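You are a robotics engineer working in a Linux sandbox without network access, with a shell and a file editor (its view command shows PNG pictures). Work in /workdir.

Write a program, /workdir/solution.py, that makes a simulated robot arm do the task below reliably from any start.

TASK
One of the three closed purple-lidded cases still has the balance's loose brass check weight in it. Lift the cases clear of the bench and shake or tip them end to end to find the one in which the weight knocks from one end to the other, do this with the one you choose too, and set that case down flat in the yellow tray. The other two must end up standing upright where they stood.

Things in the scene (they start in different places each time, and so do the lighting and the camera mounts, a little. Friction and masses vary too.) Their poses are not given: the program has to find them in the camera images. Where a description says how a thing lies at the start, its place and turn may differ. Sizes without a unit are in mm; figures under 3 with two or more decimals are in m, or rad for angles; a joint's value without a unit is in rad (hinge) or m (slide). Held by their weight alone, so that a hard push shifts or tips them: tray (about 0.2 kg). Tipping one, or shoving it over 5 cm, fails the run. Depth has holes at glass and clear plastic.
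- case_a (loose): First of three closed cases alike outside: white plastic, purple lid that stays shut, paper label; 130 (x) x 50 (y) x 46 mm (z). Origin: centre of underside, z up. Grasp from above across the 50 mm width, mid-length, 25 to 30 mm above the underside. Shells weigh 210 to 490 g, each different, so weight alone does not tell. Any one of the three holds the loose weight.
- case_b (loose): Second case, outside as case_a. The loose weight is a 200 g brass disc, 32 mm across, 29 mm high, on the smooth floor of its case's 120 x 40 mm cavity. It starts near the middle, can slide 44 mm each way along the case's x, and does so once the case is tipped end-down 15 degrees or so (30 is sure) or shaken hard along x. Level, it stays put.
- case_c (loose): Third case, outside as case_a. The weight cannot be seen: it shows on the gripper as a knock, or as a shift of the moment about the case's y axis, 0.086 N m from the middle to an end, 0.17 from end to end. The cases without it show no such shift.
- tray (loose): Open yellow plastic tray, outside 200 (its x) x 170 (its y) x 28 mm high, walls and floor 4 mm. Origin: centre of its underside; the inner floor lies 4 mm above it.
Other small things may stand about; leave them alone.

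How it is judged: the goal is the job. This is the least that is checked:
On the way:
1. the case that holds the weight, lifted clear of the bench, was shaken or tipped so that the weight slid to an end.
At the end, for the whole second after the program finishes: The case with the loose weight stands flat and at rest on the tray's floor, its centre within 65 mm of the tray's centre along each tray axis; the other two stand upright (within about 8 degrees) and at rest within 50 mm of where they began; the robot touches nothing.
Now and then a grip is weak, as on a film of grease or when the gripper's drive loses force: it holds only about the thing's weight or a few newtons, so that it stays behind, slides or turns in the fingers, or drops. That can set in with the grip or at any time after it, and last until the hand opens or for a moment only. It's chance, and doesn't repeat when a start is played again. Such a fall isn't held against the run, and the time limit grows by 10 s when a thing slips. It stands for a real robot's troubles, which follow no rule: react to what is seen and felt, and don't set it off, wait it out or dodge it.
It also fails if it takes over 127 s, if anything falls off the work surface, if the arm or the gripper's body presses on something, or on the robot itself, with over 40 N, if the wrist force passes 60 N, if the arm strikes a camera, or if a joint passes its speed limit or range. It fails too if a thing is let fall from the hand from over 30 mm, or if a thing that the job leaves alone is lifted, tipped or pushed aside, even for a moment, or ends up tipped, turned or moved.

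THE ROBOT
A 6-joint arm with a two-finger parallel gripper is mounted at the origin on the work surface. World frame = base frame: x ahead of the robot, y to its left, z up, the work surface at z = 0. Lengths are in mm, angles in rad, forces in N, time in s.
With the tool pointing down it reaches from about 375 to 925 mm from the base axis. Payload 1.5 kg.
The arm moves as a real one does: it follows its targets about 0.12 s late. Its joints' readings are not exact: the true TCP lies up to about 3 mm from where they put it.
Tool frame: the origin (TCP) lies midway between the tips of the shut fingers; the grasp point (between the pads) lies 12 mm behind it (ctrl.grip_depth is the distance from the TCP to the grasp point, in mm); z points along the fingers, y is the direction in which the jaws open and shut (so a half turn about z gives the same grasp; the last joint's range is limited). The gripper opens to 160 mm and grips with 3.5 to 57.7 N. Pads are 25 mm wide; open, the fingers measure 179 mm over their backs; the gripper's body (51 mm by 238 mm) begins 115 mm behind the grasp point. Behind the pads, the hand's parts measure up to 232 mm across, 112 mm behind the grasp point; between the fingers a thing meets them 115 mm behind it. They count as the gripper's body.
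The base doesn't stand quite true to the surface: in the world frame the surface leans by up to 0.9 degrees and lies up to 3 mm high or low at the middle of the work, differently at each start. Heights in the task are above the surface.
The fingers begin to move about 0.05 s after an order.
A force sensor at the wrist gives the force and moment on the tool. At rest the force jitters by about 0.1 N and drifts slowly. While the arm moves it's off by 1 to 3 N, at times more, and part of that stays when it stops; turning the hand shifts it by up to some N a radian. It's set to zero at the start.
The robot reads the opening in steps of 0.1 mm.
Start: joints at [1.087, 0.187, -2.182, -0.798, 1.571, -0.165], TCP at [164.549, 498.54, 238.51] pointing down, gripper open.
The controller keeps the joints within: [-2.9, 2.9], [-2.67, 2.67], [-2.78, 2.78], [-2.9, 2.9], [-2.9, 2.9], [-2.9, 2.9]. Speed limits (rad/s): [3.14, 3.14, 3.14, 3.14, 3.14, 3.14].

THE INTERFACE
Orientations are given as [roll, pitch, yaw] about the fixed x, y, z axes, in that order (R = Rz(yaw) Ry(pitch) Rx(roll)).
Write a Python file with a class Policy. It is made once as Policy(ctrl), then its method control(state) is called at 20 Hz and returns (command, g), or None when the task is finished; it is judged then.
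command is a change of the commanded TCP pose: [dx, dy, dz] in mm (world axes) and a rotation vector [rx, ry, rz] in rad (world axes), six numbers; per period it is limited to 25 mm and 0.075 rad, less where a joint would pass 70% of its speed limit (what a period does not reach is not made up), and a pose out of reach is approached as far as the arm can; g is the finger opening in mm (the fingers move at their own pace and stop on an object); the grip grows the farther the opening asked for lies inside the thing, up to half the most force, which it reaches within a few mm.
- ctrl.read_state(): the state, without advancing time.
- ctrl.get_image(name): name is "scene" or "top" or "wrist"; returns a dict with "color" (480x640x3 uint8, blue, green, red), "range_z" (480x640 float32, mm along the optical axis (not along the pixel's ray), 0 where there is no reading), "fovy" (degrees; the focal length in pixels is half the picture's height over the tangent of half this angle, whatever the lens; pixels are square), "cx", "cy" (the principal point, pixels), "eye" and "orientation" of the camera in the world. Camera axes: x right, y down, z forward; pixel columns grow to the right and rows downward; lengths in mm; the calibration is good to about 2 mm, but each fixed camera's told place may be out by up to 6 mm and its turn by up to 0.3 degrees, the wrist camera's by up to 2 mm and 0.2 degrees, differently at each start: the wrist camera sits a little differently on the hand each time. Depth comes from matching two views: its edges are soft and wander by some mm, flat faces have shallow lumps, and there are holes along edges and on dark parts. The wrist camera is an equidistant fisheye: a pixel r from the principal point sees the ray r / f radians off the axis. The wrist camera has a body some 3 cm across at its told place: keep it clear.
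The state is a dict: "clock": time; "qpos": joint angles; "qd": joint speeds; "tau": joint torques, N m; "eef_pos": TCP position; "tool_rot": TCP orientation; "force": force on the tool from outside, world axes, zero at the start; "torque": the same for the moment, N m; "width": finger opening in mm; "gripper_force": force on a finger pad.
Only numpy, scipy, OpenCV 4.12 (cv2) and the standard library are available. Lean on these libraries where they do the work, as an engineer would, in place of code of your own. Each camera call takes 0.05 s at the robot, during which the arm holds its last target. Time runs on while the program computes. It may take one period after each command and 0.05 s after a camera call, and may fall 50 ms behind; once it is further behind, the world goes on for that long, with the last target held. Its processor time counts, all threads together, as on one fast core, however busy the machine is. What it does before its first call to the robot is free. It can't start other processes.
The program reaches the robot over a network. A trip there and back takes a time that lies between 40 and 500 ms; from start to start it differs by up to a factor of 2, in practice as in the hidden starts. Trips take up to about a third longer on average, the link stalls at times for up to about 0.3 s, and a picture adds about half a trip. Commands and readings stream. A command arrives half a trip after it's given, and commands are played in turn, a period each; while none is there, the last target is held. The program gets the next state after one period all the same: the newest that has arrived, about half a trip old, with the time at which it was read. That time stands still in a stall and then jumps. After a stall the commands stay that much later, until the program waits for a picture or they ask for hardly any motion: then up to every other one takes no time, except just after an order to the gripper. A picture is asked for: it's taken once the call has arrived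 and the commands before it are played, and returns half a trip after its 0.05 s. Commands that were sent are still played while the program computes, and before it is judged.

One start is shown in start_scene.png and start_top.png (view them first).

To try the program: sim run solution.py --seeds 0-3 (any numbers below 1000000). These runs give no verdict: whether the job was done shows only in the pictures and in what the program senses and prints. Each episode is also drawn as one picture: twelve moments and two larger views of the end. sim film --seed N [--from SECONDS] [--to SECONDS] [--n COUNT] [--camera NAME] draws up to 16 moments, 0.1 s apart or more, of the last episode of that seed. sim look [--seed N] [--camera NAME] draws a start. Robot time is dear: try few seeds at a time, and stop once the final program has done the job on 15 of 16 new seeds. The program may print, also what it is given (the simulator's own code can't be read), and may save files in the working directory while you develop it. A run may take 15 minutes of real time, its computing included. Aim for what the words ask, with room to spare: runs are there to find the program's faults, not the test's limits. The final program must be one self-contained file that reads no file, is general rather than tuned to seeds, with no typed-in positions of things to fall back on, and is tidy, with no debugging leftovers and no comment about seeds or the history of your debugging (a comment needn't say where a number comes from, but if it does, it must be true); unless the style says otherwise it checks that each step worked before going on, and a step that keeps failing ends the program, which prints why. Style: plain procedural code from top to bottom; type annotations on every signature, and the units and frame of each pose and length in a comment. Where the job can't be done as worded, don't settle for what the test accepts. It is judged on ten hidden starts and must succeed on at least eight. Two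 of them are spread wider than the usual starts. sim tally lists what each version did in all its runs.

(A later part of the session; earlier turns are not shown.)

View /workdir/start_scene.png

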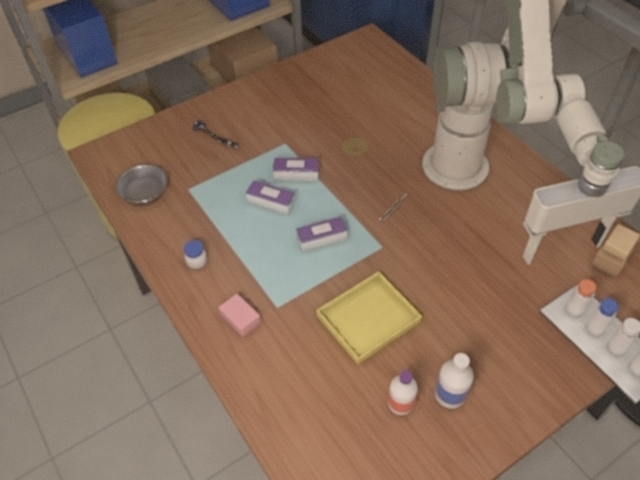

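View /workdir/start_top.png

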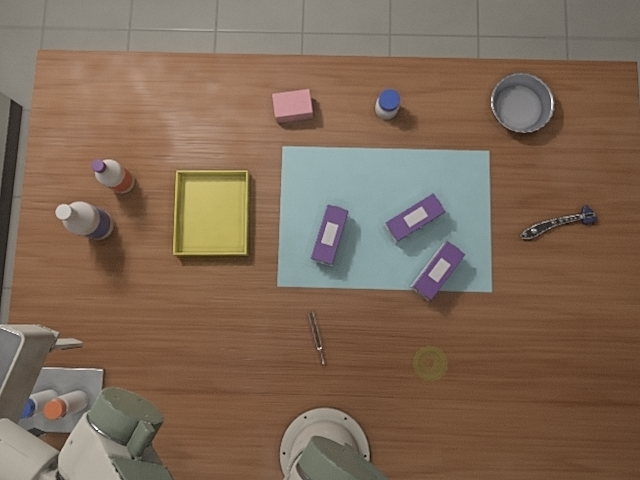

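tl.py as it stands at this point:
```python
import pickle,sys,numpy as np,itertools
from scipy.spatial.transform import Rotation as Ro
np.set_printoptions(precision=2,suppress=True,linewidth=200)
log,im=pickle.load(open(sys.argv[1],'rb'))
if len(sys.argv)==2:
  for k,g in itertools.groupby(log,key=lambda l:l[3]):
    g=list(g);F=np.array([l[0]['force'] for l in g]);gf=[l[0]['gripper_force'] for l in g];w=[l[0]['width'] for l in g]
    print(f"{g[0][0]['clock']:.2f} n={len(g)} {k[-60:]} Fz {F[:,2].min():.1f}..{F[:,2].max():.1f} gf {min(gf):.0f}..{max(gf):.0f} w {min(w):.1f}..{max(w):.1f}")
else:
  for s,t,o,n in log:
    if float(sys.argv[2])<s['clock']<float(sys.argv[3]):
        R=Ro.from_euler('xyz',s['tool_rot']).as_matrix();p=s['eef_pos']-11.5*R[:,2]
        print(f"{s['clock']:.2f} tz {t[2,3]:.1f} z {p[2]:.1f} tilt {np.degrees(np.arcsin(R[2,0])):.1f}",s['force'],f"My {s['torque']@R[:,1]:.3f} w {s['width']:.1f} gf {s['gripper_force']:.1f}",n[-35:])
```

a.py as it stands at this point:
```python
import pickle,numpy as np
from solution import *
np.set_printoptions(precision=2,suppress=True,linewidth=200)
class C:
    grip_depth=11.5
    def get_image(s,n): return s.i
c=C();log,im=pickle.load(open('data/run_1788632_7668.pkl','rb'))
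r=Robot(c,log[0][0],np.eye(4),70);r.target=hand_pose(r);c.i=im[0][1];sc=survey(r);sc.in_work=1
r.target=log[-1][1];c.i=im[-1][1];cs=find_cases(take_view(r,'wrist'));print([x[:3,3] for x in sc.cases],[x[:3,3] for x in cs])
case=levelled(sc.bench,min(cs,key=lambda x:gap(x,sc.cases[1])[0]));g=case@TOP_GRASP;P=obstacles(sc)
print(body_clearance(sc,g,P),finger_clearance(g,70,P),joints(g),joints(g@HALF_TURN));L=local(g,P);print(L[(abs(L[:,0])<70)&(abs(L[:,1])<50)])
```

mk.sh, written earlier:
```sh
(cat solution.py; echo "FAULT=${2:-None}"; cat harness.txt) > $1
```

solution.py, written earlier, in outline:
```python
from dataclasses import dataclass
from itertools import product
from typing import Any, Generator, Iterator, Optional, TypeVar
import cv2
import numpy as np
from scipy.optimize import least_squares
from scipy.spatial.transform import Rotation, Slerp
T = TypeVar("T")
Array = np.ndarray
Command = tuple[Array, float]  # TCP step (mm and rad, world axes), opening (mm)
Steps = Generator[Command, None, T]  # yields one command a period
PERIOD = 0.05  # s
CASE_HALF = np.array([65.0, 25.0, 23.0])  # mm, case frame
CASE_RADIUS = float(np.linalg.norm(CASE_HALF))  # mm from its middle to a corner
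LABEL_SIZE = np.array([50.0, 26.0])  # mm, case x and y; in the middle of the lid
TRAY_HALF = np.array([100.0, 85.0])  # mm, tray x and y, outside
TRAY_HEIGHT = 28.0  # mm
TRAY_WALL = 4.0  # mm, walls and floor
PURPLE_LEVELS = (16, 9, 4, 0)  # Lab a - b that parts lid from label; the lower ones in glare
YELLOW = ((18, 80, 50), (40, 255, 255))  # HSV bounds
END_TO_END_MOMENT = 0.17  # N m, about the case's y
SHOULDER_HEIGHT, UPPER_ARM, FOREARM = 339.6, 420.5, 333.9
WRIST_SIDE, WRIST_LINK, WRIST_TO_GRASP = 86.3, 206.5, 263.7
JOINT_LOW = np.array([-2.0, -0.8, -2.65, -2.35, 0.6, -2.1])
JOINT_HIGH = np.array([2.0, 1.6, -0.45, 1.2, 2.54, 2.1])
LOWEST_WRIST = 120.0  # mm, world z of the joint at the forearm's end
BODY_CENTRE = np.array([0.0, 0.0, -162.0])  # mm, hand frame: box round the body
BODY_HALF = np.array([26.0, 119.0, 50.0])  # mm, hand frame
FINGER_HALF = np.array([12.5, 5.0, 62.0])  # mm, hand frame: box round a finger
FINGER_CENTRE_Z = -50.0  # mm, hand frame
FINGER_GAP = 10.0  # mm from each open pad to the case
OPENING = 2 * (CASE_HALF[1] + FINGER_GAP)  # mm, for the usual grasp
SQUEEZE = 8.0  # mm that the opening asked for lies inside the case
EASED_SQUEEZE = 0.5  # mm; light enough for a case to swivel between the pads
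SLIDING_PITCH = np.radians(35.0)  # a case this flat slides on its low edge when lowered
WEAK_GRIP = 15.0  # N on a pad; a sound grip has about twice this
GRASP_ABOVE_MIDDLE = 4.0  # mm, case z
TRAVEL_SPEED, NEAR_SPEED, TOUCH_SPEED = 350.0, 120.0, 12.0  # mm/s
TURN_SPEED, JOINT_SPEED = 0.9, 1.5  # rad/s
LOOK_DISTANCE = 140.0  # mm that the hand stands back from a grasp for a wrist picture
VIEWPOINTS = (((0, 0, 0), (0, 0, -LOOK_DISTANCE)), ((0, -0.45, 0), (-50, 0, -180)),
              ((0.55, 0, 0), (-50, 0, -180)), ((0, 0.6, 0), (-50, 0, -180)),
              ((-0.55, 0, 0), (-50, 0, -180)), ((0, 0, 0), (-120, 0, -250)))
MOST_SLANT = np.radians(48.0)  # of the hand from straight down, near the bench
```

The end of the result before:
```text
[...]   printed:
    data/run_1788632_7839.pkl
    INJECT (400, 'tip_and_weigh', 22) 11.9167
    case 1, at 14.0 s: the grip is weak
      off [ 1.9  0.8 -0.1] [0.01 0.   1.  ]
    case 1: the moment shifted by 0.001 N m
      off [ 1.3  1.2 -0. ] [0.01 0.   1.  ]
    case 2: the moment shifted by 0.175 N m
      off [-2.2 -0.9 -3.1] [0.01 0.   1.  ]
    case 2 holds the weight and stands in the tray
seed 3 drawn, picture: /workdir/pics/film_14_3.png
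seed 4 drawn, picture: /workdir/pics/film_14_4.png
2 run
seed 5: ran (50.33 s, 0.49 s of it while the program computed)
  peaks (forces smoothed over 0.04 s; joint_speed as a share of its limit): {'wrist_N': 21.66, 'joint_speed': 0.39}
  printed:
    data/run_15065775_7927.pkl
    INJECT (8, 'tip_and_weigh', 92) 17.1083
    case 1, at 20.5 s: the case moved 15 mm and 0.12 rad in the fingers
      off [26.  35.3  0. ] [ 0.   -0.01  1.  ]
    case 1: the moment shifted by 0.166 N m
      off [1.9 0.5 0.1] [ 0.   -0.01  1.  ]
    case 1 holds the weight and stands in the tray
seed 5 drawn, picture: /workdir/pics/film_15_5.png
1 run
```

```bash
cd /workdir; sed -i 's/s.w+0.1/s.w+0.02/' harness.txt; sh mk.sh f1.py "(400,'tip_and_weigh',16)"; sh mk.sh f2.py "(45,'tip_and_weigh',84)"; sh mk.sh f3.py "('drop','put_down/carry',19)"
sim run f1.py --seeds 3-3 > o1; sim run f2.py --seeds 3-3 >o2;  sim run f3.py --seeds 3-3 >o3; cat o1 o2 o3
```

```text
seed 3: ran (47.01 s, 0.63 s of it while the program computed)
  peaks (forces smoothed over 0.04 s; joint_speed as a share of its limit): {'wrist_N': 7.81, 'joint_speed': 0.46}
  printed:
    data/run_10082918_7987.pkl
    INJECT (400, 'tip_and_weigh', 16) 12.2
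    case 1, at 14.5 s: the grip is weak
      off [-0.9  1.   0.1] [-0.01 -0.    1.  ]
    case 1, at 23.1 s: the case is out of the fingers
      off [-1.1  0.3  0. ] [-0.01 -0.    1.  ]
    case 1: the moment shifted by 0.178 N m
      off [ 2.3  1.2 -0.4] [-0.01 -0.    1.  ]
    case 1 holds the weight and stands in the tray
seed 3 drawn, picture: /workdir/pics/film_16_3.png
1 run
seed 3: ran (41.19 s, 0.4 s of it while the program computed)
  peaks (forces smoothed over 0.04 s; joint_speed as a share of its limit): {'wrist_N': 6.82, 'joint_speed': 0.46}
  printed:
    data/run_10082918_8048.pkl
    INJECT (45, 'tip_and_weigh', 84) 15.4917
    case 1, at 17.1 s: the case is out of the fingers
      off [-1.5 -1.9  0.1] [-0.01 -0.    1.  ]
    case 1: the moment shifted by 0.190 N m
      off [ 2.2  1.7 -0.4] [-0.01 -0.    1.  ]
    case 1 holds the weight and stands in the tray
seed 3 drawn, picture: /workdir/pics/film_17_3.png
1 run
seed 3: ran (25.05 s, 0.28 s of it while the program computed)
  peaks (forces smoothed over 0.04 s; joint_speed as a share of its limit): {'wrist_N': 7.06, 'joint_speed': 0.46}
  printed:
    data/run_10082918_8092.pkl
    case 1: the moment shifted by 0.185 N m
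    INJECT ('drop', 'put_down/carry', 19) 20.0833
    case 1, at 21.2 s: the case is out of the fingers
      off [15.2  5.7 -0.5] [-0.01 -0.    1.  ]
    case 1 holds the weight and stands in the tray
seed 3 drawn, picture: /workdir/pics/film_18_3.png
1 run
```

```bash
cd /workdir; python3 tl.py data/run_10082918_7987.pkl | sed -n 13,42p; sed -i 's/s.w+0.02/s.w-0.15/' harness.txt; sh mk.sh f1.py "(400,'tip_and_weigh',22)"; sh mk.sh f2.py "(60,'tip_and_weigh',84)"; sh mk.sh f3.py "('drop','put_down/carry',14)"
sim run f1.py --seeds 3-3 > o1; sim run f2.py --seeds 3-3 >o2;  sim run f3.py --seeds 3-3 >o3; cat o1 o2 o3
```

```text
11.43 n=20 holds_weight/tip_and_weigh/glide Fz -4.9..-4.0 gf 29..29 w 49.8..49.8
12.43 n=8 holds_weight/tip_and_weigh/dwell Fz -5.1..-3.6 gf 5..29 w 49.8..49.9
12.84 n=20 holds_weight/tip_and_weigh/move/glide Fz -5.6..-4.0 gf 5..5 w 49.9..49.9
13.87 n=14 holds_weight/tip_and_weigh/move/settle Fz -4.9..-3.7 gf 5..5 w 49.9..49.9
14.53 n=5 recover/wrist_view/dwell Fz -4.7..-4.5 gf 5..5 w 49.9..49.9
14.78 n=1 recover/wrist_view Fz -4.6..-4.6 gf 5..5 w 49.9..49.9
15.59 n=16 recover/lay_down/glide Fz -4.6..-3.3 gf 5..5 w 49.9..49.9
16.42 n=4 recover/lay_down/dwell Fz -4.4..-3.8 gf 5..5 w 49.9..49.9
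16.56 n=10 recover/lay_down/glide Fz -5.1..-4.0 gf 5..5 w 49.9..49.9
17.11 n=12 recover/lay_down/release/open_hand Fz -4.1..1.1 gf 0..5 w 49.9..65.5
17.69 n=15 recover/lay_down/release/glide Fz -2.5..0.1 gf 0..0 w 68.1..69.9
18.47 n=2 look_for_case/look_from/travel/glide Fz -1.6..0.9 gf 0..0 w 69.9..69.9
18.57 n=5 look_for_case/look_from/wrist_view/dwell Fz -1.2..2.3 gf 0..0 w 69.9..69.9
18.82 n=1 look_for_case/look_from/wrist_view Fz -1.3..-1.3 gf 0..0 w 69.9..69.9
19.47 n=12 pick_up/glide Fz -0.2..1.7 gf 0..0 w 69.9..69.9
20.05 n=15 pick_up/move/glide Fz -1.9..1.3 gf 0..0 w 69.9..69.9
20.82 n=12 pick_up/move/settle Fz -1.2..0.3 gf 0..0 w 69.9..69.9
21.42 n=11 pick_up/close_hand Fz -0.5..0.2 gf 0..0 w 63.2..69.9
21.98 n=5 pick_up/close_hand/wait Fz -0.7..0.1 gf 29..29 w 49.8..49.9
22.23 n=14 pick_up/glide Fz -4.0..0.1 gf 29..29 w 49.8..49.8
22.88 n=4 wrist_view/dwell Fz -3.6..-3.1 gf 28..29 w 49.4..49.8
23.13 n=13 recover/release/open_hand Fz -1.1..1.3 gf 0..0 w 42.0..67.3
23.77 n=13 recover/release/glide Fz -2.7..-0.1 gf 0..0 w 69.0..69.9
24.36 n=1 look_for_case/look_from/travel/glide Fz -2.7..-2.7 gf 0..0 w 69.9..69.9
24.41 n=5 look_for_case/look_from/wrist_view/dwell Fz -1.0..0.8 gf 0..0 w 69.9..69.9
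24.73 n=1 look_for_case/look_from/wrist_view Fz 0.7..0.7 gf 0..0 w 69.9..69.9
25.43 n=12 pick_up/glide Fz -0.4..1.6 gf 0..0 w 69.9..69.9
26.02 n=15 pick_up/move/glide Fz -2.3..1.5 gf 0..0 w 69.9..69.9
26.74 n=11 pick_up/move/settle Fz -1.7..0.4 gf 0..0 w 69.9..69.9
27.32 n=11 pick_up/close_hand Fz -0.7..0.1 gf 0..0 w 57.4..69.9
seed 3: ran (41.8 s, 0.7 s of it while the program computed)
  peaks (forces smoothed over 0.04 s; joint_speed as a share of its limit): {'wrist_N': 11.87, 'joint_speed': 0.46}
  printed:
    data/run_10082918_8125.pkl
    INJECT (400, 'tip_and_weigh', 22) 12.3417
    case 1, at 14.4 s: the grip is weak
      off [1.3 0.6 0.1] [-0.01 -0.    1.  ]
    case 1: the moment shifted by 0.166 N m
      off [ 2.2  1.6 -0.4] [-0.01 -0.    1.  ]
    case 1 holds the weight and stands in the tray
seed 3 drawn, picture: /workdir/pics/film_19_3.png
1 run
seed 3: ran (45.83 s, 0.47 s of it while the program computed)
  peaks (forces smoothed over 0.04 s; joint_speed as a share of its limit): {'wrist_N': 12.67, 'joint_speed': 0.45}
  printed:
    data/run_10082918_8173.pkl
    INJECT (60, 'tip_and_weigh', 84) 15.3667
    case 1, at 17.9 s: the grip is weak
      off [ 1.2  0.4 -0.1] [-0.01 -0.    1.  ]
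    case 1: the moment shifted by 0.172 N m
      off [ 1.9  1.2 -0.5] [-0.01 -0.    1.  ]
    case 1 holds the weight and stands in the tray
seed 3 drawn, picture: /workdir/pics/film_20_3.png
1 run
seed 3: ran (63.41 s, 0.6 s of it while the program computed)
  peaks (forces smoothed over 0.04 s; joint_speed as a share of its limit): {'wrist_N': 11.22, 'joint_speed': 0.46}
  printed:
    data/run_10082918_8224.pkl
    case 1: the moment shifted by 0.171 N m
    INJECT ('drop', 'put_down/carry', 14) 19.8083
    case 1, at 21.2 s: the case is out of the fingers
      off [ 14.6 -18.4  -2.3] [-0.16  0.99  0.05]
      off [   8.6 -141.8   -4.9] [-0.01 -0.    1.  ]
      off [ 2.4  1.3 -0.4] [-0.01 -0.    1.  ]
    case 1 holds the weight and stands in the tray
seed 3 drawn, picture: /workdir/pics/film_21_3.png
1 run
```

```bash
cd /workdir; sim film --seed 3 --from 19 --to 50 --n 16; for s in $(seq 100 135); do f=$(sim look --seed $s --camera top | awk '{print $2}'); cp $f data/top_$s.png; done; cat > a.py <<'E'
import glob,cv2,numpy as np
from solution import *
th=[]
for f in sorted(glob.glob('data/top_*')):
    c0=cv2.imread(f);c=cv2.GaussianBlur(c0,(3,3),0);lab=cv2.cvtColor(c,cv2.COLOR_BGR2Lab).astype(int);n=[]
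    for l in PURPLE_LEVELS[:2]:
        cs,t=cv2.findContours((lab[...,1]-lab[...,2]>l).astype('u1'),cv2.RETR_CCOMP,cv2.CHAIN_APPROX_NONE)
        n.append([int(cv2.contourArea(x)) for i,x in enumerate(cs) if t[0,i,3]>=0 and cv2.contourArea(x)>60])
    hsv=cv2.cvtColor(c,cv2.COLOR_BGR2HSV);y=cv2.morphologyEx(cv2.inRange(hsv,*YELLOW),cv2.MORPH_OPEN,np.ones((5,5),'u1'));y[:,600:]=0
    k=max(cv2.findContours(y,cv2.RETR_EXTERNAL,cv2.CHAIN_APPROX_NONE)[0],key=cv2.contourArea);m=cv2.drawContours(np.zeros_like(y),[k],0,1,-1)>0
    print(f[-7:-4],n,np.sort(cv2.minAreaRect(k)[1]).round(),np.percentile(hsv[m][:,0],[5,50]),np.percentile(hsv[m][:,1],[5]),'table',np.percentile(hsv[310:380,100:280,0],[50,99]))
    th.append(cv2.resize(c0[40:340],(320,150)))
cv2.imwrite('m.png',np.vstack([np.hstack(th[i:i+6]) for i in range(0,36,6)]))
E
python3 a.py
```

View /workdir/m.png

```text
picture: /workdir/pics/part_1_3.png
100 [[285, 263, 264], [231, 229, 210]] [79. 90.] [20. 26.] [116.] table [12. 13.]
101 [[267, 257, 254], [213, 205, 207]] [77. 87.] [20. 23.] [122.7] table [12. 12.]
102 [[315, 281, 305], [247, 213, 232]] [72. 86.] [21. 25.] [117.] table [13. 13.]
103 [[274, 261, 271], [229, 219, 223]] [78. 92.] [20. 24.] [126.] table [12. 13.]
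104 [[277, 261, 257], [226, 215, 210]] [77. 86.] [20. 25.] [121.] table [11. 11.]
105 [[272, 261, 251], [214, 202, 200]] [77. 87.] [20. 23.] [91.] table [12. 13.]
106 [[221, 219, 215], [171, 170, 162]] [75. 88.] [19. 22.] [99.] table [11. 12.]
107 [[235, 233, 233], [185, 190, 186]] [76. 87.] [20. 24.] [120.] table [11. 12.]
108 [[259, 261, 270], [198, 197, 201]] [80. 93.] [20. 24.] [116.] table [12. 24.]
109 [[254, 264, 240], [206, 209, 193]] [78. 88.] [20. 24.] [119.] table [12. 12.]
110 [[273, 267, 352], [227, 215, 258]] [76. 88.] [20. 23.] [123.] table [12. 13.]
111 [[262, 264, 246], [208, 216, 193]] [76. 86.] [19. 22.] [124.] table [13. 13.]
112 [[256, 250, 252], [201, 193, 195]] [78. 91.] [20. 23.] [121.] table [12. 22.]
113 [[251, 249, 248], [203, 197, 190]] [77. 90.] [20. 23.] [118.] table [13. 23.]
114 [[269, 276, 261], [230, 227, 214]] [77. 90.] [22. 26.] [101.] table [12. 13.]
115 [[274, 275, 278], [228, 227, 223]] [78. 90.] [19. 24.] [119.] table [12. 13.]
116 [[271, 265, 306], [211, 212, 231]] [78. 92.] [19. 21.] [112.] table [12. 21.]
117 [[275, 267, 276], [225, 215, 224]] [75. 87.] [20. 22.] [124.] table [12. 12.]
118 [[263, 261, 271], [223, 219, 220]] [75. 86.] [19. 22.] [121.] table [12. 13.]
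119 [[259, 244, 258], [215, 202, 207]] [75. 89.] [21. 25.] [117.] table [12. 12.]
120 [[245, 253, 248], [196, 197, 196]] [76. 88.] [20. 22.] [120.] table [13. 21.]
121 [[299, 282, 273], [242, 229, 219]] [74. 88.] [21. 26.] [108.] table [12. 13.]
122 [[291, 280, 266], [225, 216, 209]] [75. 85.] [19. 22.] [108.] table [12. 13.]
123 [[255, 256, 247], [209, 204, 203]] [77. 87.] [20. 23.] [112.] table [12. 13.]
124 [[296, 279, 262], [241, 230, 214]] [79. 91.] [20. 26.] [119.] table [13. 26.]
125 [[271, 276, 254], [208, 215, 198]] [79. 88.] [20. 25.] [110.] table [11. 12.]
126 [[282, 279, 274], [231, 226, 219]] [74. 84.] [19. 21.] [125.] table [12. 13.]
127 [[274, 275, 277], [228, 218, 221]] [77. 89.] [19. 22.] [125.] table [12. 13.]
128 [[243, 238, 270], [197, 194, 215]] [75. 88.] [19. 22.] [123.] table [13. 13.]
129 [[253, 249, 248], [209, 207, 202]] [74. 85.] [19. 22.] [122.] table [12. 12.]
130 [[249, 251, 233], [199, 199, 186]] [77. 87.] [20. 27.] [113.] table [12. 13.]
131 [[258, 250, 246], [206, 203, 199]] [77. 90.] [20. 25.] [119.] table [11. 12.]
132 [[290, 272, 267], [240, 221, 219]] [76. 89.] [21. 26.] [103.] table [11. 12.]
133 [[258, 252, 246], [198, 193, 193]] [77. 86.] [20. 23.] [113.] table [11. 18.]
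134 [[298, 277, 243], [230, 220, 190]] [74. 87.] [20. 22.] [122.] table [12. 12.]
135 [[261, 261, 256], [222, 210, 205]] [79. 86.] [20. 24.] [124.] table [11. 12.]
```

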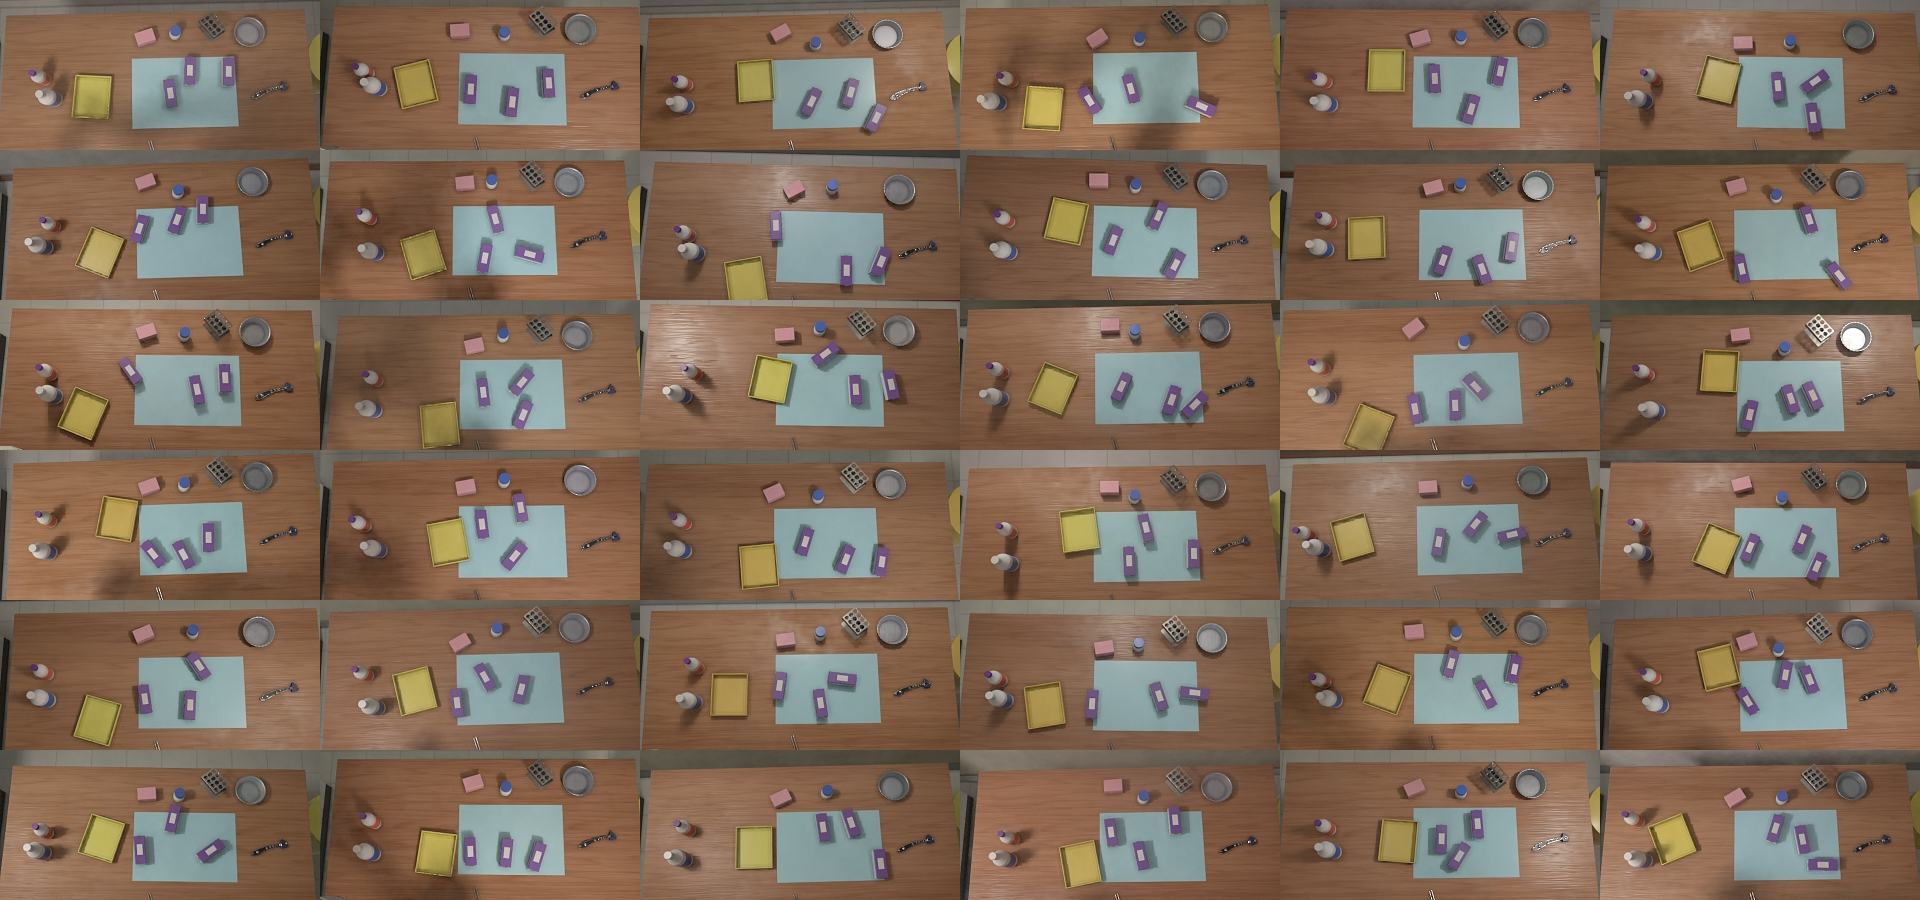

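View /workdir/pics/part_1_3.png

```bash
cd /workdir; cat solution.py
```

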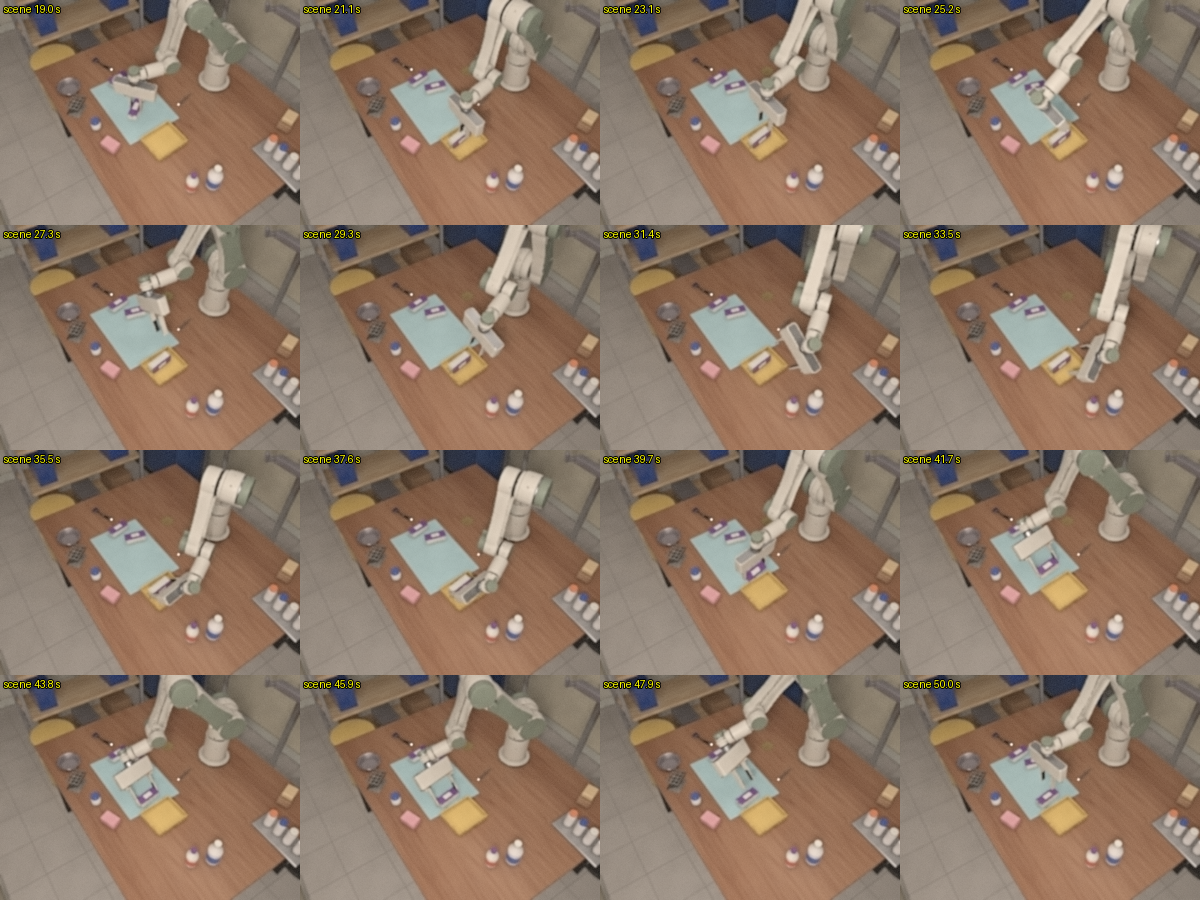

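```text
"""Find the case that holds the loose weight by tipping it, and stand it in the tray.

Each case in turn is lifted and tipped towards one end and then the other. The
moment about its y axis, read with the case level after each tip, changes only
if a weight has slid from end to end. That case goes into the tray; a case
without the weight goes back to where it stood.

Lengths are in mm, angles in rad, forces in N, moments in N m, times in s.
A pose is a 4x4 matrix, in the world frame unless its comment says otherwise.
  hand frame: the tool frame, moved back to the grasp point between the pads
  case frame: origin at the middle of the case, x along it, z out of the lid
  tray frame: origin at the middle of its underside, x along it, z up
  bench frame: the world frame, leant and raised so that the bench is its z = 0
"""
from dataclasses import dataclass
from itertools import product
from typing import Any, Generator, Iterator, Optional, TypeVar

import cv2
import numpy as np
from scipy.optimize import least_squares
from scipy.spatial.transform import Rotation, Slerp

T = TypeVar("T")
Array = np.ndarray
Command = tuple[Array, float]  # TCP step (mm and rad, world axes), opening (mm)
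Steps = Generator[Command, None, T]  # yields one command a period

PERIOD = 0.05  # s

# Things
CASE_HALF = np.array([65.0, 25.0, 23.0])  # mm, case frame
CASE_RADIUS = float(np.linalg.norm(CASE_HALF))  # mm from its middle to a corner
LABEL_SIZE = np.array([50.0, 26.0])  # mm, case x and y; in the middle of the lid
TRAY_HALF = np.array([100.0, 85.0])  # mm, tray x and y, outside
TRAY_HEIGHT = 28.0  # mm
TRAY_WALL = 4.0  # mm, walls and floor
PURPLE_LEVELS = (16, 9, 4, 0)  # Lab a - b that parts lid from label; the lower ones in glare
YELLOW = ((18, 80, 50), (40, 255, 255))  # HSV bounds
END_TO_END_MOMENT = 0.17  # N m, about the case's y

# Arm: link lengths in mm, fitted to the robot's joint and TCP readings
SHOULDER_HEIGHT, UPPER_ARM, FOREARM = 339.6, 420.5, 333.9
WRIST_SIDE, WRIST_LINK, WRIST_TO_GRASP = 86.3, 206.5, 263.7
# Joint ranges used in planning, rad: inside the limits and short of folding the arm
JOINT_LOW = np.array([-2.0, -0.8, -2.65, -2.35, 0.6, -2.1])
JOINT_HIGH = np.array([2.0, 1.6, -0.45, 1.2, 2.54, 2.1])
LOWEST_WRIST = 120.0  # mm, world z of the joint at the forearm's end

# Hand
BODY_CENTRE = np.array([0.0, 0.0, -162.0])  # mm, hand frame: box round the body
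BODY_HALF = np.array([26.0, 119.0, 50.0])  # mm, hand frame
FINGER_HALF = np.array([12.5, 5.0, 62.0])  # mm, hand frame: box round a finger
FINGER_CENTRE_Z = -50.0  # mm, hand frame
FINGER_GAP = 10.0  # mm from each open pad to the case
OPENING = 2 * (CASE_HALF[1] + FINGER_GAP)  # mm, for the usual grasp
SQUEEZE = 8.0  # mm that the opening asked for lies inside the case
EASED_SQUEEZE = 0.5  # mm; light enough for a case to swivel between the pads
SLIDING_PITCH = np.radians(35.0)  # a case this flat slides on its low edge when lowered
WEAK_GRIP = 15.0  # N on a pad; a sound grip has about twice this
GRASP_ABOVE_MIDDLE = 4.0  # mm, case z

# Motion
TRAVEL_SPEED, NEAR_SPEED, TOUCH_SPEED = 350.0, 120.0, 12.0  # mm/s
TURN_SPEED, JOINT_SPEED = 0.9, 1.5  # rad/s
LOOK_DISTANCE = 140.0  # mm that the hand stands back from a grasp for a wrist picture
# Where to look from in turn: a slant (rad) and then an offset (mm), frame of the grasp.
# The slanted views show a lid that faces sideways after a fall.
VIEWPOINTS = (((0, 0, 0), (0, 0, -LOOK_DISTANCE)), ((0, -0.45, 0), (-50, 0, -180)),
              ((0.55, 0, 0), (-50, 0, -180)), ((0, 0.6, 0), (-50, 0, -180)),
              ((-0.55, 0, 0), (-50, 0, -180)), ((0, 0, 0), (-120, 0, -250)))
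MOST_SLANT = np.radians(48.0)  # of the hand from straight down, near the bench
TIP_HEIGHT = 50.0  # mm, underside of the level case above the bench while it is tipped
TIP_ANGLE = np.radians(32.0)
CLEARANCE = 20.0  # mm kept from other things
TOUCH_BELOW = 8.0  # mm under the expected height down to which contact is felt for
TOUCH_LEAD = 2.0  # mm that the command may run ahead of the reading; 1 mm presses some 10 N
TOUCH_FORCE = 3.0  # N
ATTEMPTS = 5  # grasps of one case


class Failed(Exception):
    """The job cannot go on."""


class Slipped(Exception):
    """The case was left behind, moved in the fingers or fell, or the grip went weak."""


@dataclass
class Robot:
    ctrl: Any
    state: dict
    target: Array  # commanded hand pose, world
    opening: float  # commanded opening, mm
    approach_opening: float = OPENING  # mm; found to fit round the case being handled
    held_width: float = 0.0  # mm between the pads on the held case; 0 when empty


@dataclass
class View:
    color: Array  # 480x640x3, BGR
    eye: Array  # mm, world
    rays: Array  # 480x640x3, world axes
    points: Array  # 480x640x3, mm, world; NaN where there is no depth


@dataclass
class Scene:
    bench: Array  # pose of the bench frame, world
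    tray: Array  # pose, world
    cases: list[Array]  # poses as last seen, world
    clutter: Array  # Nx3, mm, world: points on all that stands up, but for the cases
    in_work: int = 0  # index of the case being handled


# ---------------------------------------------------------------- geometry

def pose(position: Any = (0, 0, 0), rotvec: Any = (0, 0, 0)) -> Array:
    """Pose from a position (mm) and a rotation vector (rad) in the parent frame."""
    result = np.eye(4)
    result[:3, :3] = Rotation.from_rotvec(rotvec).as_matrix()
    result[:3, 3] = position
    return result


def pose_from_axes(position: Array, x_hint: Array, z_axis: Array) -> Array:
    """Pose at a position (mm) with this z axis and its x axis nearest to the hint."""
    y_axis = np.cross(z_axis, x_hint)
    axes = np.column_stack([np.cross(y_axis, z_axis), y_axis, z_axis])
    result = pose(position)
    result[:3, :3] = axes / np.linalg.norm(axes, axis=0)
    return result


def shifted(start: Array, offset: Any) -> Array:
    """The pose moved by an offset (mm, world axes)."""
    return pose(offset) @ start


def local(frame: Array, points: Array) -> Array:
    """World points (mm) in the given frame (mm)."""
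    return (points - frame[:3, 3]) @ frame[:3, :3]


def in_world(frame: Array, points: Array) -> Array:
    """Points (mm) of the given frame in the world (mm)."""
    return points @ frame[:3, :3].T + frame[:3, 3]


def rotation(of: Array) -> Rotation:
    return Rotation.from_matrix(of[:3, :3])


def gap(a: Array, b: Array) -> tuple[float, float]:
    """Distance (mm) and angle (rad) between two poses in one frame."""
    return (float(np.linalg.norm(a[:3, 3] - b[:3, 3])),
            float((rotation(a).inv() * rotation(b)).magnitude()))


def box_distance(points: Array, half: Array) -> float:
    """Least distance (mm) of points (mm, the box's frame) from a centred box."""
    outside = np.maximum(np.abs(points) - half, 0.0)
    return float(np.linalg.norm(outside, axis=1).min(initial=1e3))


def height(scene: Scene, of: Array) -> float:
    """Height (mm) of a world pose above the bench."""
    return float(local(scene.bench, of[:3, 3])[2])


def at_height(scene: Scene, of: Array, wanted: float) -> Array:
    """The world pose moved up or down to a height (mm) above the bench."""
    return shifted(of, (0, 0, wanted - height(scene, of)))


def is_upright(scene: Scene, case: Array) -> bool:
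    """Whether a case (world pose) has its lid up, to within the noise of a lid fit."""
    return bool(case[:3, 2] @ scene.bench[:3, 2] > np.cos(np.radians(7.0)))


def joints(hand: Array) -> Array:
    """Elbow-up joint angles (rad) for a hand pose (world)."""
    x_axis, y_axis, z_axis, position = hand[:3].T
    wrist = position - WRIST_TO_GRASP * z_axis  # mm, world
    base = np.arctan2(wrist[1], wrist[0]) - np.arcsin(WRIST_SIDE / np.hypot(*wrist[:2]))
    ahead = np.array([np.cos(base), np.sin(base), 0.0])
    side = np.array([-np.sin(base), np.cos(base), 0.0])
    link = np.cross(z_axis, side)
    link /= np.linalg.norm(link)
    forearm_end = wrist - WRIST_LINK * link  # mm, world
    out, up = forearm_end @ ahead, forearm_end[2] - SHOULDER_HEIGHT
    cosine = (out**2 + up**2 - UPPER_ARM**2 - FOREARM**2) / (2 * UPPER_ARM * FOREARM)
    bend = np.arccos(np.clip(cosine, -1.0, 1.0))
    shoulder = np.arctan2(out, up) - np.arctan2(FOREARM * np.sin(bend),
                                                UPPER_ARM + FOREARM * np.cos(bend))
    pitch = np.arctan2(link @ ahead, link[2])
    return np.array([base, shoulder, -bend, pitch - shoulder - bend,
                     np.arccos(-z_axis @ side), np.arctan2(-link @ y_axis, link @ x_axis)])


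def reachable(*hands: Array) -> bool:
    """Whether the arm reaches all these hand poses (world) with room to spare."""
    for q in map(joints, hands):
        wrist = SHOULDER_HEIGHT + UPPER_ARM * np.cos(q[1]) + FOREARM * np.cos(q[1] - q[2])
        if wrist < LOWEST_WRIST or np.any((q < JOINT_LOW) | (q > JOINT_HIGH)):
            return False
    return True


def path(start: Array, end: Array, shares: Array) -> Array:
    """Poses (world) at shares 0..1 of the way, swinging round the base, not across it."""
    ends = np.array([start, end])
    x, y, z = ends[:, :3, 3].T
    bearings = np.arctan2(y, x)
    radius, bearing, level = (np.interp(shares, (0, 1), v) for v in (np.hypot(x, y), bearings, z))
    turns = Rotation.from_euler("z", -bearings[:, None]) * Rotation.from_matrix(ends[:, :3, :3])
    turn = Rotation.from_euler("z", bearing[:, None]) * Slerp((0, 1), turns)(shares)
    poses = np.tile(np.eye(4), (len(shares), 1, 1))
    poses[:, :3, :3] = turn.as_matrix()
    poses[:, :3, 3] = np.column_stack([radius * np.cos(bearing), radius * np.sin(bearing), level])
    return poses


HALF_TURN = pose(rotvec=(0, 0, np.pi))
TOP_GRASP = pose((0, 0, GRASP_ABOVE_MIDDLE), (np.pi, 0, 0))  # hand pose, case frame
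SQUARELY_HELD = np.linalg.inv(TOP_GRASP)  # case pose, hand frame


# ---------------------------------------------------------------- seeing

def take_view(robot: Robot, camera: str) -> View:
    image = robot.ctrl.get_image(camera)
    depth = np.where(image["range_z"] > 0, image["range_z"], np.nan)  # mm, camera z
    rows, columns = np.indices(depth.shape)
    focal = depth.shape[0] / 2 / np.tan(np.radians(image["fovy"]) / 2)  # pixels
    x, y = (columns - image["cx"]) / focal, (rows - image["cy"]) / focal
    if camera == "wrist":
        angle = np.maximum(np.hypot(x, y), 1e-9)
        x, y = x * np.tan(angle) / angle, y * np.tan(angle) / angle
    turn = Rotation.from_euler("xyz", image["orientation"]).as_matrix()
    rays = np.dstack([x, y, np.ones_like(x)]) @ turn.T
    eye = np.asarray(image["eye"])
    return View(cv2.GaussianBlur(image["color"], (3, 3), 0), eye, rays, eye + rays * depth[..., None])


def fit_plane(points: Array) -> Array:
    """Pose (world) whose z = 0 plane fits most of the points (Nx3, mm, world)."""
    points = points[::max(1, len(points) // 1500)]
    middle = np.median(points, axis=0)
    axes = np.linalg.svd(points - middle, full_matrices=False)[2]
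    u, v, w = axes @ (points - middle).T
    a, b, c = least_squares(lambda p: p[0] * u + p[1] * v + p[2] - w, np.zeros(3),
                            loss="cauchy", f_scale=2.0).x
    return pose_from_axes(middle + c * axes[2], axes[0], axes[2] - a * axes[0] - b * axes[1])


def outline_on_plane(view: View, contour: Array, plane: Array) -> Array:
    """Where the rays of a contour's pixels meet a plane: Nx2, mm, the plane's frame."""
    rays = view.rays[contour[:, 0, 1], contour[:, 0, 0]] @ plane[:3, :3]
    eye = local(plane, view.eye)
    return (eye - rays * eye[2] / rays[:, 2:])[:, :2].astype(np.float32)


def filled(view: View, contour: Array) -> Array:
    """Mask of the pixels inside a contour that have a depth."""
    mask = cv2.drawContours(np.zeros(view.color.shape[:2], np.uint8), [contour], 0, 1, cv2.FILLED)
    return (mask > 0) & np.isfinite(view.points[..., 2])


def find_bench(view: View) -> Array:
    """Pose of the bench frame (world)."""
    points = view.points[np.abs(view.points[..., 2]) < 35.0]
    plane = fit_plane(points)
    normal = plane[:3, 2] * np.sign(plane[2, 2])
    return pose_from_axes(normal * (normal @ plane[:3, 3]), np.array([1.0, 0, 0]), normal)


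def case_under_label(view: View, label: Array, lid_outline: Array) -> Optional[Array]:
    """Pose (world) of the case with this label and lid (pixel contours), if they fit one."""
    on_label = view.points[filled(view, label)]
    if len(on_label) < 20:
        return None
    on_lid = view.points[filled(view, cv2.convexHull(lid_outline))]
    near = np.linalg.norm(on_lid - np.median(on_label, axis=0), axis=1) < CASE_HALF[0] - 10
    if near.sum() < 20:
        return None
    lid = fit_plane(on_lid[near])
    if local(lid, view.eye)[2] < 0:
        lid = lid @ pose(rotvec=(np.pi, 0, 0))
    m = cv2.moments(outline_on_plane(view, label, lid))
    if m["m00"] == 0:
        return None
    spread = np.array([[m["mu20"], m["mu11"]], [m["mu11"], m["mu02"]]]) / m["m00"]
    variances, axes = np.linalg.eigh(spread)
    size = np.sqrt(12 * np.abs(variances[::-1]))  # mm, of a rectangle with this spread
    if np.any(np.abs(size - LABEL_SIZE) > 8.0):
        return None
    middle = (m["m10"] / m["m00"], m["m01"] / m["m00"], -CASE_HALF[2])  # mm, lid's plane
    return lid @ pose(middle, (0, 0, np.arctan2(axes[1, 1], axes[0, 1])))


def find_cases(view: View) -> list[Array]:
    """Poses (world) of the cases whose labels show, each as a hole in a purple lid."""
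    lab = cv2.cvtColor(view.color, cv2.COLOR_BGR2Lab).astype(int)
    cases: list[Array] = []
    for level in PURPLE_LEVELS:
        purple = (lab[..., 1] - lab[..., 2] > level).astype(np.uint8)
        contours, tree = cv2.findContours(purple, cv2.RETR_CCOMP, cv2.CHAIN_APPROX_NONE)
        for index, label in enumerate(contours):
            parent = tree[0, index, 3]
            if parent < 0 or cv2.contourArea(label) < 60:
                continue
            case = case_under_label(view, label, contours[parent])
            if case is not None and all(gap(case, known)[0] > 30.0 for known in cases):
                cases.append(case)
    return cases


def find_tray(view: View, bench: Array) -> Optional[Array]:
    """Pose of the tray (world), from the outline of its rim."""
    yellow = cv2.inRange(cv2.cvtColor(view.color, cv2.COLOR_BGR2HSV), *YELLOW)
    yellow[np.abs(local(bench, view.points)[..., 2]) > 2 * TRAY_HEIGHT] = 0
    yellow = cv2.morphologyEx(yellow, cv2.MORPH_OPEN, np.ones((5, 5), np.uint8))
    contours = cv2.findContours(yellow, cv2.RETR_EXTERNAL, cv2.CHAIN_APPROX_NONE)[0]
    rim = bench @ pose((0, 0, TRAY_HEIGHT))
    for contour in sorted(contours, key=cv2.contourArea, reverse=True)[:3]:
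        middle, size, degrees = cv2.minAreaRect(outline_on_plane(view, contour, rim))
        if np.all(np.abs(np.sort(size)[::-1] - 2 * TRAY_HALF) < 22.0):
            yaw = np.radians(degrees if size[0] > size[1] else degrees + 90)
            return bench @ pose((*middle, 0), (0, 0, yaw))
< truncated lines 332-584 >
..., goal, shares):
        yield from step(robot, hand)


def move(robot: Robot, goal: Array, speed: float) -> Steps[None]:
    """Move to a hand pose (world) at up to `speed` (mm/s) and check that the arm is there."""
    yield from glide(robot, goal, speed)
    yield from settle(robot, 3.0)


def travel(robot: Robot, scene: Scene, goal: Array, radius: float, hanging: float) -> Steps[None]:
    """Go up, across and down to a hand pose (world); sizes (mm) as in passing_height."""
    across = np.linalg.norm(goal[:2, 3] - robot.target[:2, 3])  # mm
    if across > 8.0 or gap(robot.target, goal)[1] > 0.1:
        clear = passing_height(scene, robot.target, goal, radius, hanging)
        for waypoint in (robot.target, goal):
            raised = at_height(scene, waypoint, max(clear, height(scene, waypoint)))
            yield from glide(robot, raised, TRAVEL_SPEED)
    yield from glide(robot, goal, TRAVEL_SPEED)


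def carry(robot: Robot, scene: Scene, goal: Array) -> Steps[None]:
    """Take the held case over to a hand pose (world)."""
    yield from travel(robot, scene, goal, CASE_RADIUS, CASE_HALF[2] + GRASP_ABOVE_MIDDLE)


def lower_to_contact(robot: Robot, depth: float, lead: float) -> Steps[bool]:
    """Lower the hand by up to `depth` (mm) until something bears on it; True if so.

    The command stays within `lead` (mm) of the last reading, which bounds the force
    however late the readings come.
    """
    free = np.mean([state["force"][2] for state in (yield from wait(robot, 0.1))])  # N
    lowest = robot.target[2, 3] - depth  # mm, world z
    until = robot.state["clock"] + 2.0 + 1.5 * depth / lead
    while robot.state["force"][2] < free + TOUCH_FORCE:
        measured, commanded = hand_pose(robot)[2, 3], robot.target[2, 3]  # mm, world z
        if measured < lowest + 1.0 or robot.state["clock"] > until:
            return False
        wanted = max(commanded - TOUCH_SPEED * PERIOD, measured - lead, lowest)
        yield from step(robot, shifted(robot.target, (0, 0, min(wanted - commanded, 0.0))))
    yield from step(robot, shifted(robot.target, (0, 0, hand_pose(robot)[2, 3] - robot.target[2, 3])))
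    return True


def open_hand(robot: Robot, opening: float) -> Steps[None]:
    """Open the fingers to a width (mm)."""
    robot.held_width, robot.opening = 0.0, opening
    until = robot.state["clock"] + 3.0
    while robot.state["width"] < opening - 2.0:
        if robot.state["clock"] > until:
            raise Failed("the fingers don't open")
        yield from step(robot, robot.target)


def check_grip_force(robot: Robot) -> None:
    if robot.state["gripper_force"] < WEAK_GRIP:
        raise Slipped("the grip is weak")


def close_hand(robot: Robot, width: float) -> Steps[None]:
    """Grip a case of this width (mm)."""
    robot.opening = width - SQUEEZE
    until = robot.state["clock"] + 2.5
    while robot.state["clock"] < until and robot.state["width"] > width + 4.0:
        yield from step(robot, robot.target)
    yield from wait(robot, 0.2)
    if abs(robot.state["width"] - width) > 4.0:
        raise Slipped(f"the fingers shut to {robot.state['width']:.0f} mm")
    check_grip_force(robot)
    robot.held_width = robot.state["width"]


# ---------------------------------------------------------------- the job

def look_from(robot: Robot, scene: Scene, hand: Array, near: Array) -> Steps[Optional[Array]]:
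    """Pose of the case in work, looked for from a hand pose, near a pose (all world)."""
    yield from travel(robot, scene, hand, robot.opening / 2 + 15.0, robot.ctrl.grip_depth)
    view = yield from wrist_view(robot)
    # The arm starts some mm off its commanded pose; at rest after a move the two agree.
    yield from settle(robot, 15.0)
    robot.target = hand_pose(robot)
    cases = [case for case in find_cases(view)
             if all(gap(case, other)[0] > 35.0 for other in other_cases(scene))]
    return min(cases, key=lambda case: gap(case, near)[0], default=None)


def look_for_case(robot: Robot, scene: Scene, near: Array) -> Steps[Array]:
    """Pose (world) of the case in work, which should lie on the bench near a pose (world)."""
    grasp = nearest_turn(robot, at_height(scene, levelled(scene.bench, near), CASE_HALF[2]) @ TOP_GRASP)
    if grasp is None:
        raise Failed(f"the case at {near[:3, 3].round()} is out of reach")
    for slant, offset in VIEWPOINTS:
        hand = grasp @ pose(rotvec=slant) @ pose(offset)
        if not reachable(hand) or body_clearance(scene, hand, obstacles(scene)) < CLEARANCE:
            continue
        case = yield from look_from(robot, scene, hand, near)
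        if case is None:
            continue
        if not is_upright(scene, case):
            hand = plan_grasp(robot, scene, case)[0] @ pose((0, 0, -LOOK_DISTANCE))
            better = (yield from look_from(robot, scene, hand, case)) if reachable(hand) else None
            case = case if better is None else better
        return levelled(scene.bench, case) if is_upright(scene, case) else case
    raise Failed("the case's lid doesn't show from any side")


def pick_up(robot: Robot, scene: Scene, case: Array) -> Steps[Array]:
    """Grip a case (world pose) and lift it clear; returns its pose in the hand frame."""
    grasp, robot.approach_opening = plan_grasp(robot, scene, case)
    held = np.linalg.inv(grasp) @ case
    yield from open_hand(robot, robot.approach_opening)
    if np.linalg.norm(local(grasp, robot.target[:3, 3])[:2]) > 25.0:
        yield from travel(robot, scene, grasp @ pose((0, 0, -LOOK_DISTANCE)), CASE_RADIUS, 15.0)
    yield from glide(robot, grasp @ pose((0, 0, -55)), TRAVEL_SPEED)
    yield from move(robot, grasp, NEAR_SPEED)
    yield from close_hand(robot, width_between_pads(held))
    yield from glide(robot, shifted(grasp, (0, 0, TIP_HEIGHT)), NEAR_SPEED)
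    return held


def check_hold(robot: Robot, view: View, expected: Array) -> Array:
    """The case's pose (hand frame), if it still lies as expected (hand frame)."""
    held = held_case(robot, view)
    if held is None:
        raise Slipped("the case doesn't show between the fingers")
    distance, angle = gap(held, expected)
    if distance > 6.0 or angle > np.radians(6.0):
        raise Slipped(f"the case moved {distance:.0f} mm and {angle:.2f} rad in the fingers")
    check_grip_force(robot)
    return held


def tip_and_weigh(robot: Robot, level: Array, angle: float) -> Steps[float]:
    """Tip about the hand's y (rad), return to `level` (world); the moment about y (N m)."""
    yield from glide(robot, level @ pose(rotvec=(0, angle, 0)), NEAR_SPEED)
    yield from dwell(robot, 0.4)
    yield from move(robot, level, NEAR_SPEED)
    check_grip_force(robot)
    states = yield from wait(robot, 0.4)
    return float(np.mean([state["torque"] for state in states], axis=0) @ level[:3, 1])


def holds_weight(robot: Robot, scene: Scene, held: Array) -> Steps[bool]:
    """Tip the held case (pose in the hand frame) end to end; True if a weight slides."""
    tipped = [TOP_GRASP @ pose(rotvec=(0, angle, 0)) for angle in (-TIP_ANGLE, TIP_ANGLE)]
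    level = free_spot(scene, robot.target @ SQUARELY_HELD, tipped) @ TOP_GRASP
    yield from carry(robot, scene, level)
    before = yield from tip_and_weigh(robot, level, -TIP_ANGLE)
    for sign in (1, -1, 1):
        after = yield from tip_and_weigh(robot, level, sign * TIP_ANGLE)
        # A case that slides in the fingers shifts the moment too.
        check_hold(robot, (yield from wrist_view(robot)), held)
        shift = sign * (after - before)  # N m, positive towards the end last lowered
        print(f"case {scene.in_work + 1}: the moment shifted by {shift:.3f} N m")
        if abs(shift) < 0.35 * END_TO_END_MOMENT:
            return False
        if abs(shift - END_TO_END_MOMENT) < 0.35 * END_TO_END_MOMENT:
            return True
        before = after
    raise Slipped("the moment shows neither a sliding weight nor none")


def release(robot: Robot, scene: Scene) -> Steps[None]:
    """Open the fingers and raise them clear of the case, however it stands."""
    yield from open_hand(robot, robot.approach_opening)
    clear = max(height(scene, robot.target), LOOK_DISTANCE + CASE_HALF[2] + GRASP_ABOVE_MIDDLE)
    yield from glide(robot, at_height(scene, robot.target, clear), TRAVEL_SPEED)
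    robot.opening = OPENING


def stand(robot: Robot, scene: Scene, hand: Array, doubt: float) -> Steps[None]:
    """Lower the case until it rests and let go.

    It should rest at this hand pose (world), or up to `doubt` (mm) above it.
    """
    yield from move(robot, shifted(hand, (0, 0, doubt)), 0.7 * NEAR_SPEED)
    if not (yield from lower_to_contact(robot, doubt + TOUCH_BELOW, TOUCH_LEAD)):
        print("the case should be resting, but no contact is felt")
    yield from release(robot, scene)


def put_down(robot: Robot, scene: Scene, place: Array, held: Array) -> Steps[None]:
    """Stand the held case (pose in the hand frame) at an upright pose (world); let go."""
    above = nearest_turn(robot, shifted(place @ TOP_GRASP, (0, 0, TIP_HEIGHT)))
    if above is None:
        raise Failed(f"the place {place[:3, 3].round()} is out of reach")
    yield from carry(robot, scene, above)
    view = yield from wrist_view(robot)
    held = check_hold(robot, view, held)
    place = resting_on_support(view, shifted(above, (0, 0, -TIP_HEIGHT)) @ SQUARELY_HELD)
    yield from stand(robot, scene, place @ np.linalg.inv(held), 2.0)


def set_upright(robot: Robot, scene: Scene, held: Array) -> Steps[Array]:
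    """Stand a case held askew (pose in the hand frame) nearby; returns where (world)."""
    grip = np.linalg.inv(held)  # hand pose, case frame
    upright = at_height(scene, levelled(scene.bench, robot.target @ held), CASE_HALF[2])
    place = free_spot(scene, upright, [grip, shifted(grip, (0, 0, TIP_HEIGHT))])
    above = shifted(place @ grip, (0, 0, TIP_HEIGHT))
    yield from travel(robot, scene, above, CASE_RADIUS, CASE_RADIUS + np.linalg.norm(held[:3, 3]))
    place = resting_on_support((yield from wrist_view(robot)), place)
    yield from stand(robot, scene, place @ grip, 6.0)
    return place


def lay_down(robot: Robot, scene: Scene, held: Array, place: Array) -> Steps[None]:
    """Lay a case that hangs end-down (pose in the hand frame) flat at a place (world).

    The low end is stood on the surface and the case swivels between the eased fingers.
    """
    pitch = pitch_in_hand(held)
    edge = in_world(held, CASE_HALF * (-np.sign(pitch), 0, -1))  # mm, hand frame
    drop = local(place, in_world(robot.target, edge))[2] + CASE_HALF[2]  # mm to the surface
    standing = shifted(robot.target, (0, 0, -max(drop - 3.0, 0.0)))
    yield from glide(robot, standing, NEAR_SPEED / 2)
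    robot.opening, robot.held_width = robot.held_width - EASED_SQUEEZE, 0.0
    yield from dwell(robot, 0.2)
    swing = Rotation.from_rotvec((0, np.clip(pitch, -SLIDING_PITCH, SLIDING_PITCH) - pitch, 0))
    yield from glide(robot, standing @ pose(edge - swing.apply(edge)), NEAR_SPEED / 2)
    flat = shifted(robot.target, place[:3, 3] - robot.target[:3, 3] + (0, 0, GRASP_ABOVE_MIDDLE))
    yield from glide(robot, flat, NEAR_SPEED / 2)
    yield from release(robot, scene)


def recover(robot: Robot, scene: Scene) -> Steps[Array]:
    """After a slip, empty the hand safely; returns about where the case is (world pose)."""
    try:
        if robot.held_width:
            view = yield from wrist_view(robot)
            held = held_case(robot, view)
            if held is None:
                # A case shows no label when it hangs with its lid away from the camera.
                held = pose(rotvec=(0, np.radians(75.0), 0)) @ SQUARELY_HELD
            place = levelled(scene.bench, robot.target @ SQUARELY_HELD)
            place = resting_on_support(view, at_height(scene, place, CASE_HALF[2]))
            if abs(pitch_in_hand(held)) > np.radians(12.0):
                yield from lay_down(robot, scene, held, place)
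            else:
                yield from stand(robot, scene, place @ np.linalg.inv(held), 3.0)
            return place
    except Slipped as slip:
        print(slip)
    where = hand_pose(robot) @ SQUARELY_HELD
    yield from release(robot, scene)
    return where


def is_in_place(scene: Scene, case: Array, place: Array) -> bool:
    """Whether a case stands flat at a place (both world poses)."""
    offset = np.abs(local(place, case[:3, 3]))  # mm, frame of the place
    return is_upright(scene, case) and bool(np.all(offset < (20.0, 20.0, 12.0)))


def sort_case(robot: Robot, scene: Scene) -> Steps[bool]:
    """Test the case in work and stand it in the tray (True) or where it stood (False)."""
    case = place = yield from look_for_case(robot, scene, scene.cases[scene.in_work])
    if scene.in_work == 0:
        # The wrist camera places things far better than the top one.
        correct_scene(scene, case[:3, 3] - scene.cases[0][:3, 3])
    has_weight = None
    for _ in range(ATTEMPTS):
        try:
            held = yield from pick_up(robot, scene, case)
            if is_upright(scene, case) and width_between_pads(held) < OPENING and held[2, 2] < -0.99:
                held = check_hold(robot, (yield from wrist_view(robot)), SQUARELY_HELD)
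                if has_weight is None:
                    has_weight = yield from holds_weight(robot, scene, held)
                    place = plan_tray_place(scene) if has_weight else place
                yield from put_down(robot, scene, place, held)
                where = place
            else:
                where = yield from set_upright(robot, scene, held)
        except Slipped as slip:
            print(f"case {scene.in_work + 1}, at {robot.state['clock']:.1f} s: {slip}")
            where = yield from recover(robot, scene)
        case = scene.cases[scene.in_work] = yield from look_for_case(robot, scene, where)
        print("  off", local(place, case[:3, 3]).round(1), case[:3, 2].round(2))
        if has_weight is not None and is_in_place(scene, case, place):
            return has_weight
    raise Failed(f"case {scene.in_work + 1} is not in its place after {ATTEMPTS} grasps")


def do_job(robot: Robot) -> Steps[None]:
    try:
        scene = survey(robot)
        for index in range(len(scene.cases)):
            scene.in_work = index
            if (yield from sort_case(robot, scene)):
                print(f"case {index + 1} holds the weight and stands in the tray")
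                return
        raise Failed("no case showed a sliding weight")
    except Failed as failure:
        print(f"stopped: {failure}")


class Policy:
    def __init__(self, ctrl: Any) -> None:
        state = ctrl.read_state()
        self.robot = Robot(ctrl, state, np.eye(4), OPENING)
        self.robot.target = hand_pose(self.robot)
        self.steps: Iterator[Command] = do_job(self.robot)

    def control(self, state: dict) -> Optional[Command]:
        self.robot.state = state
        return next(self.steps, None)
```

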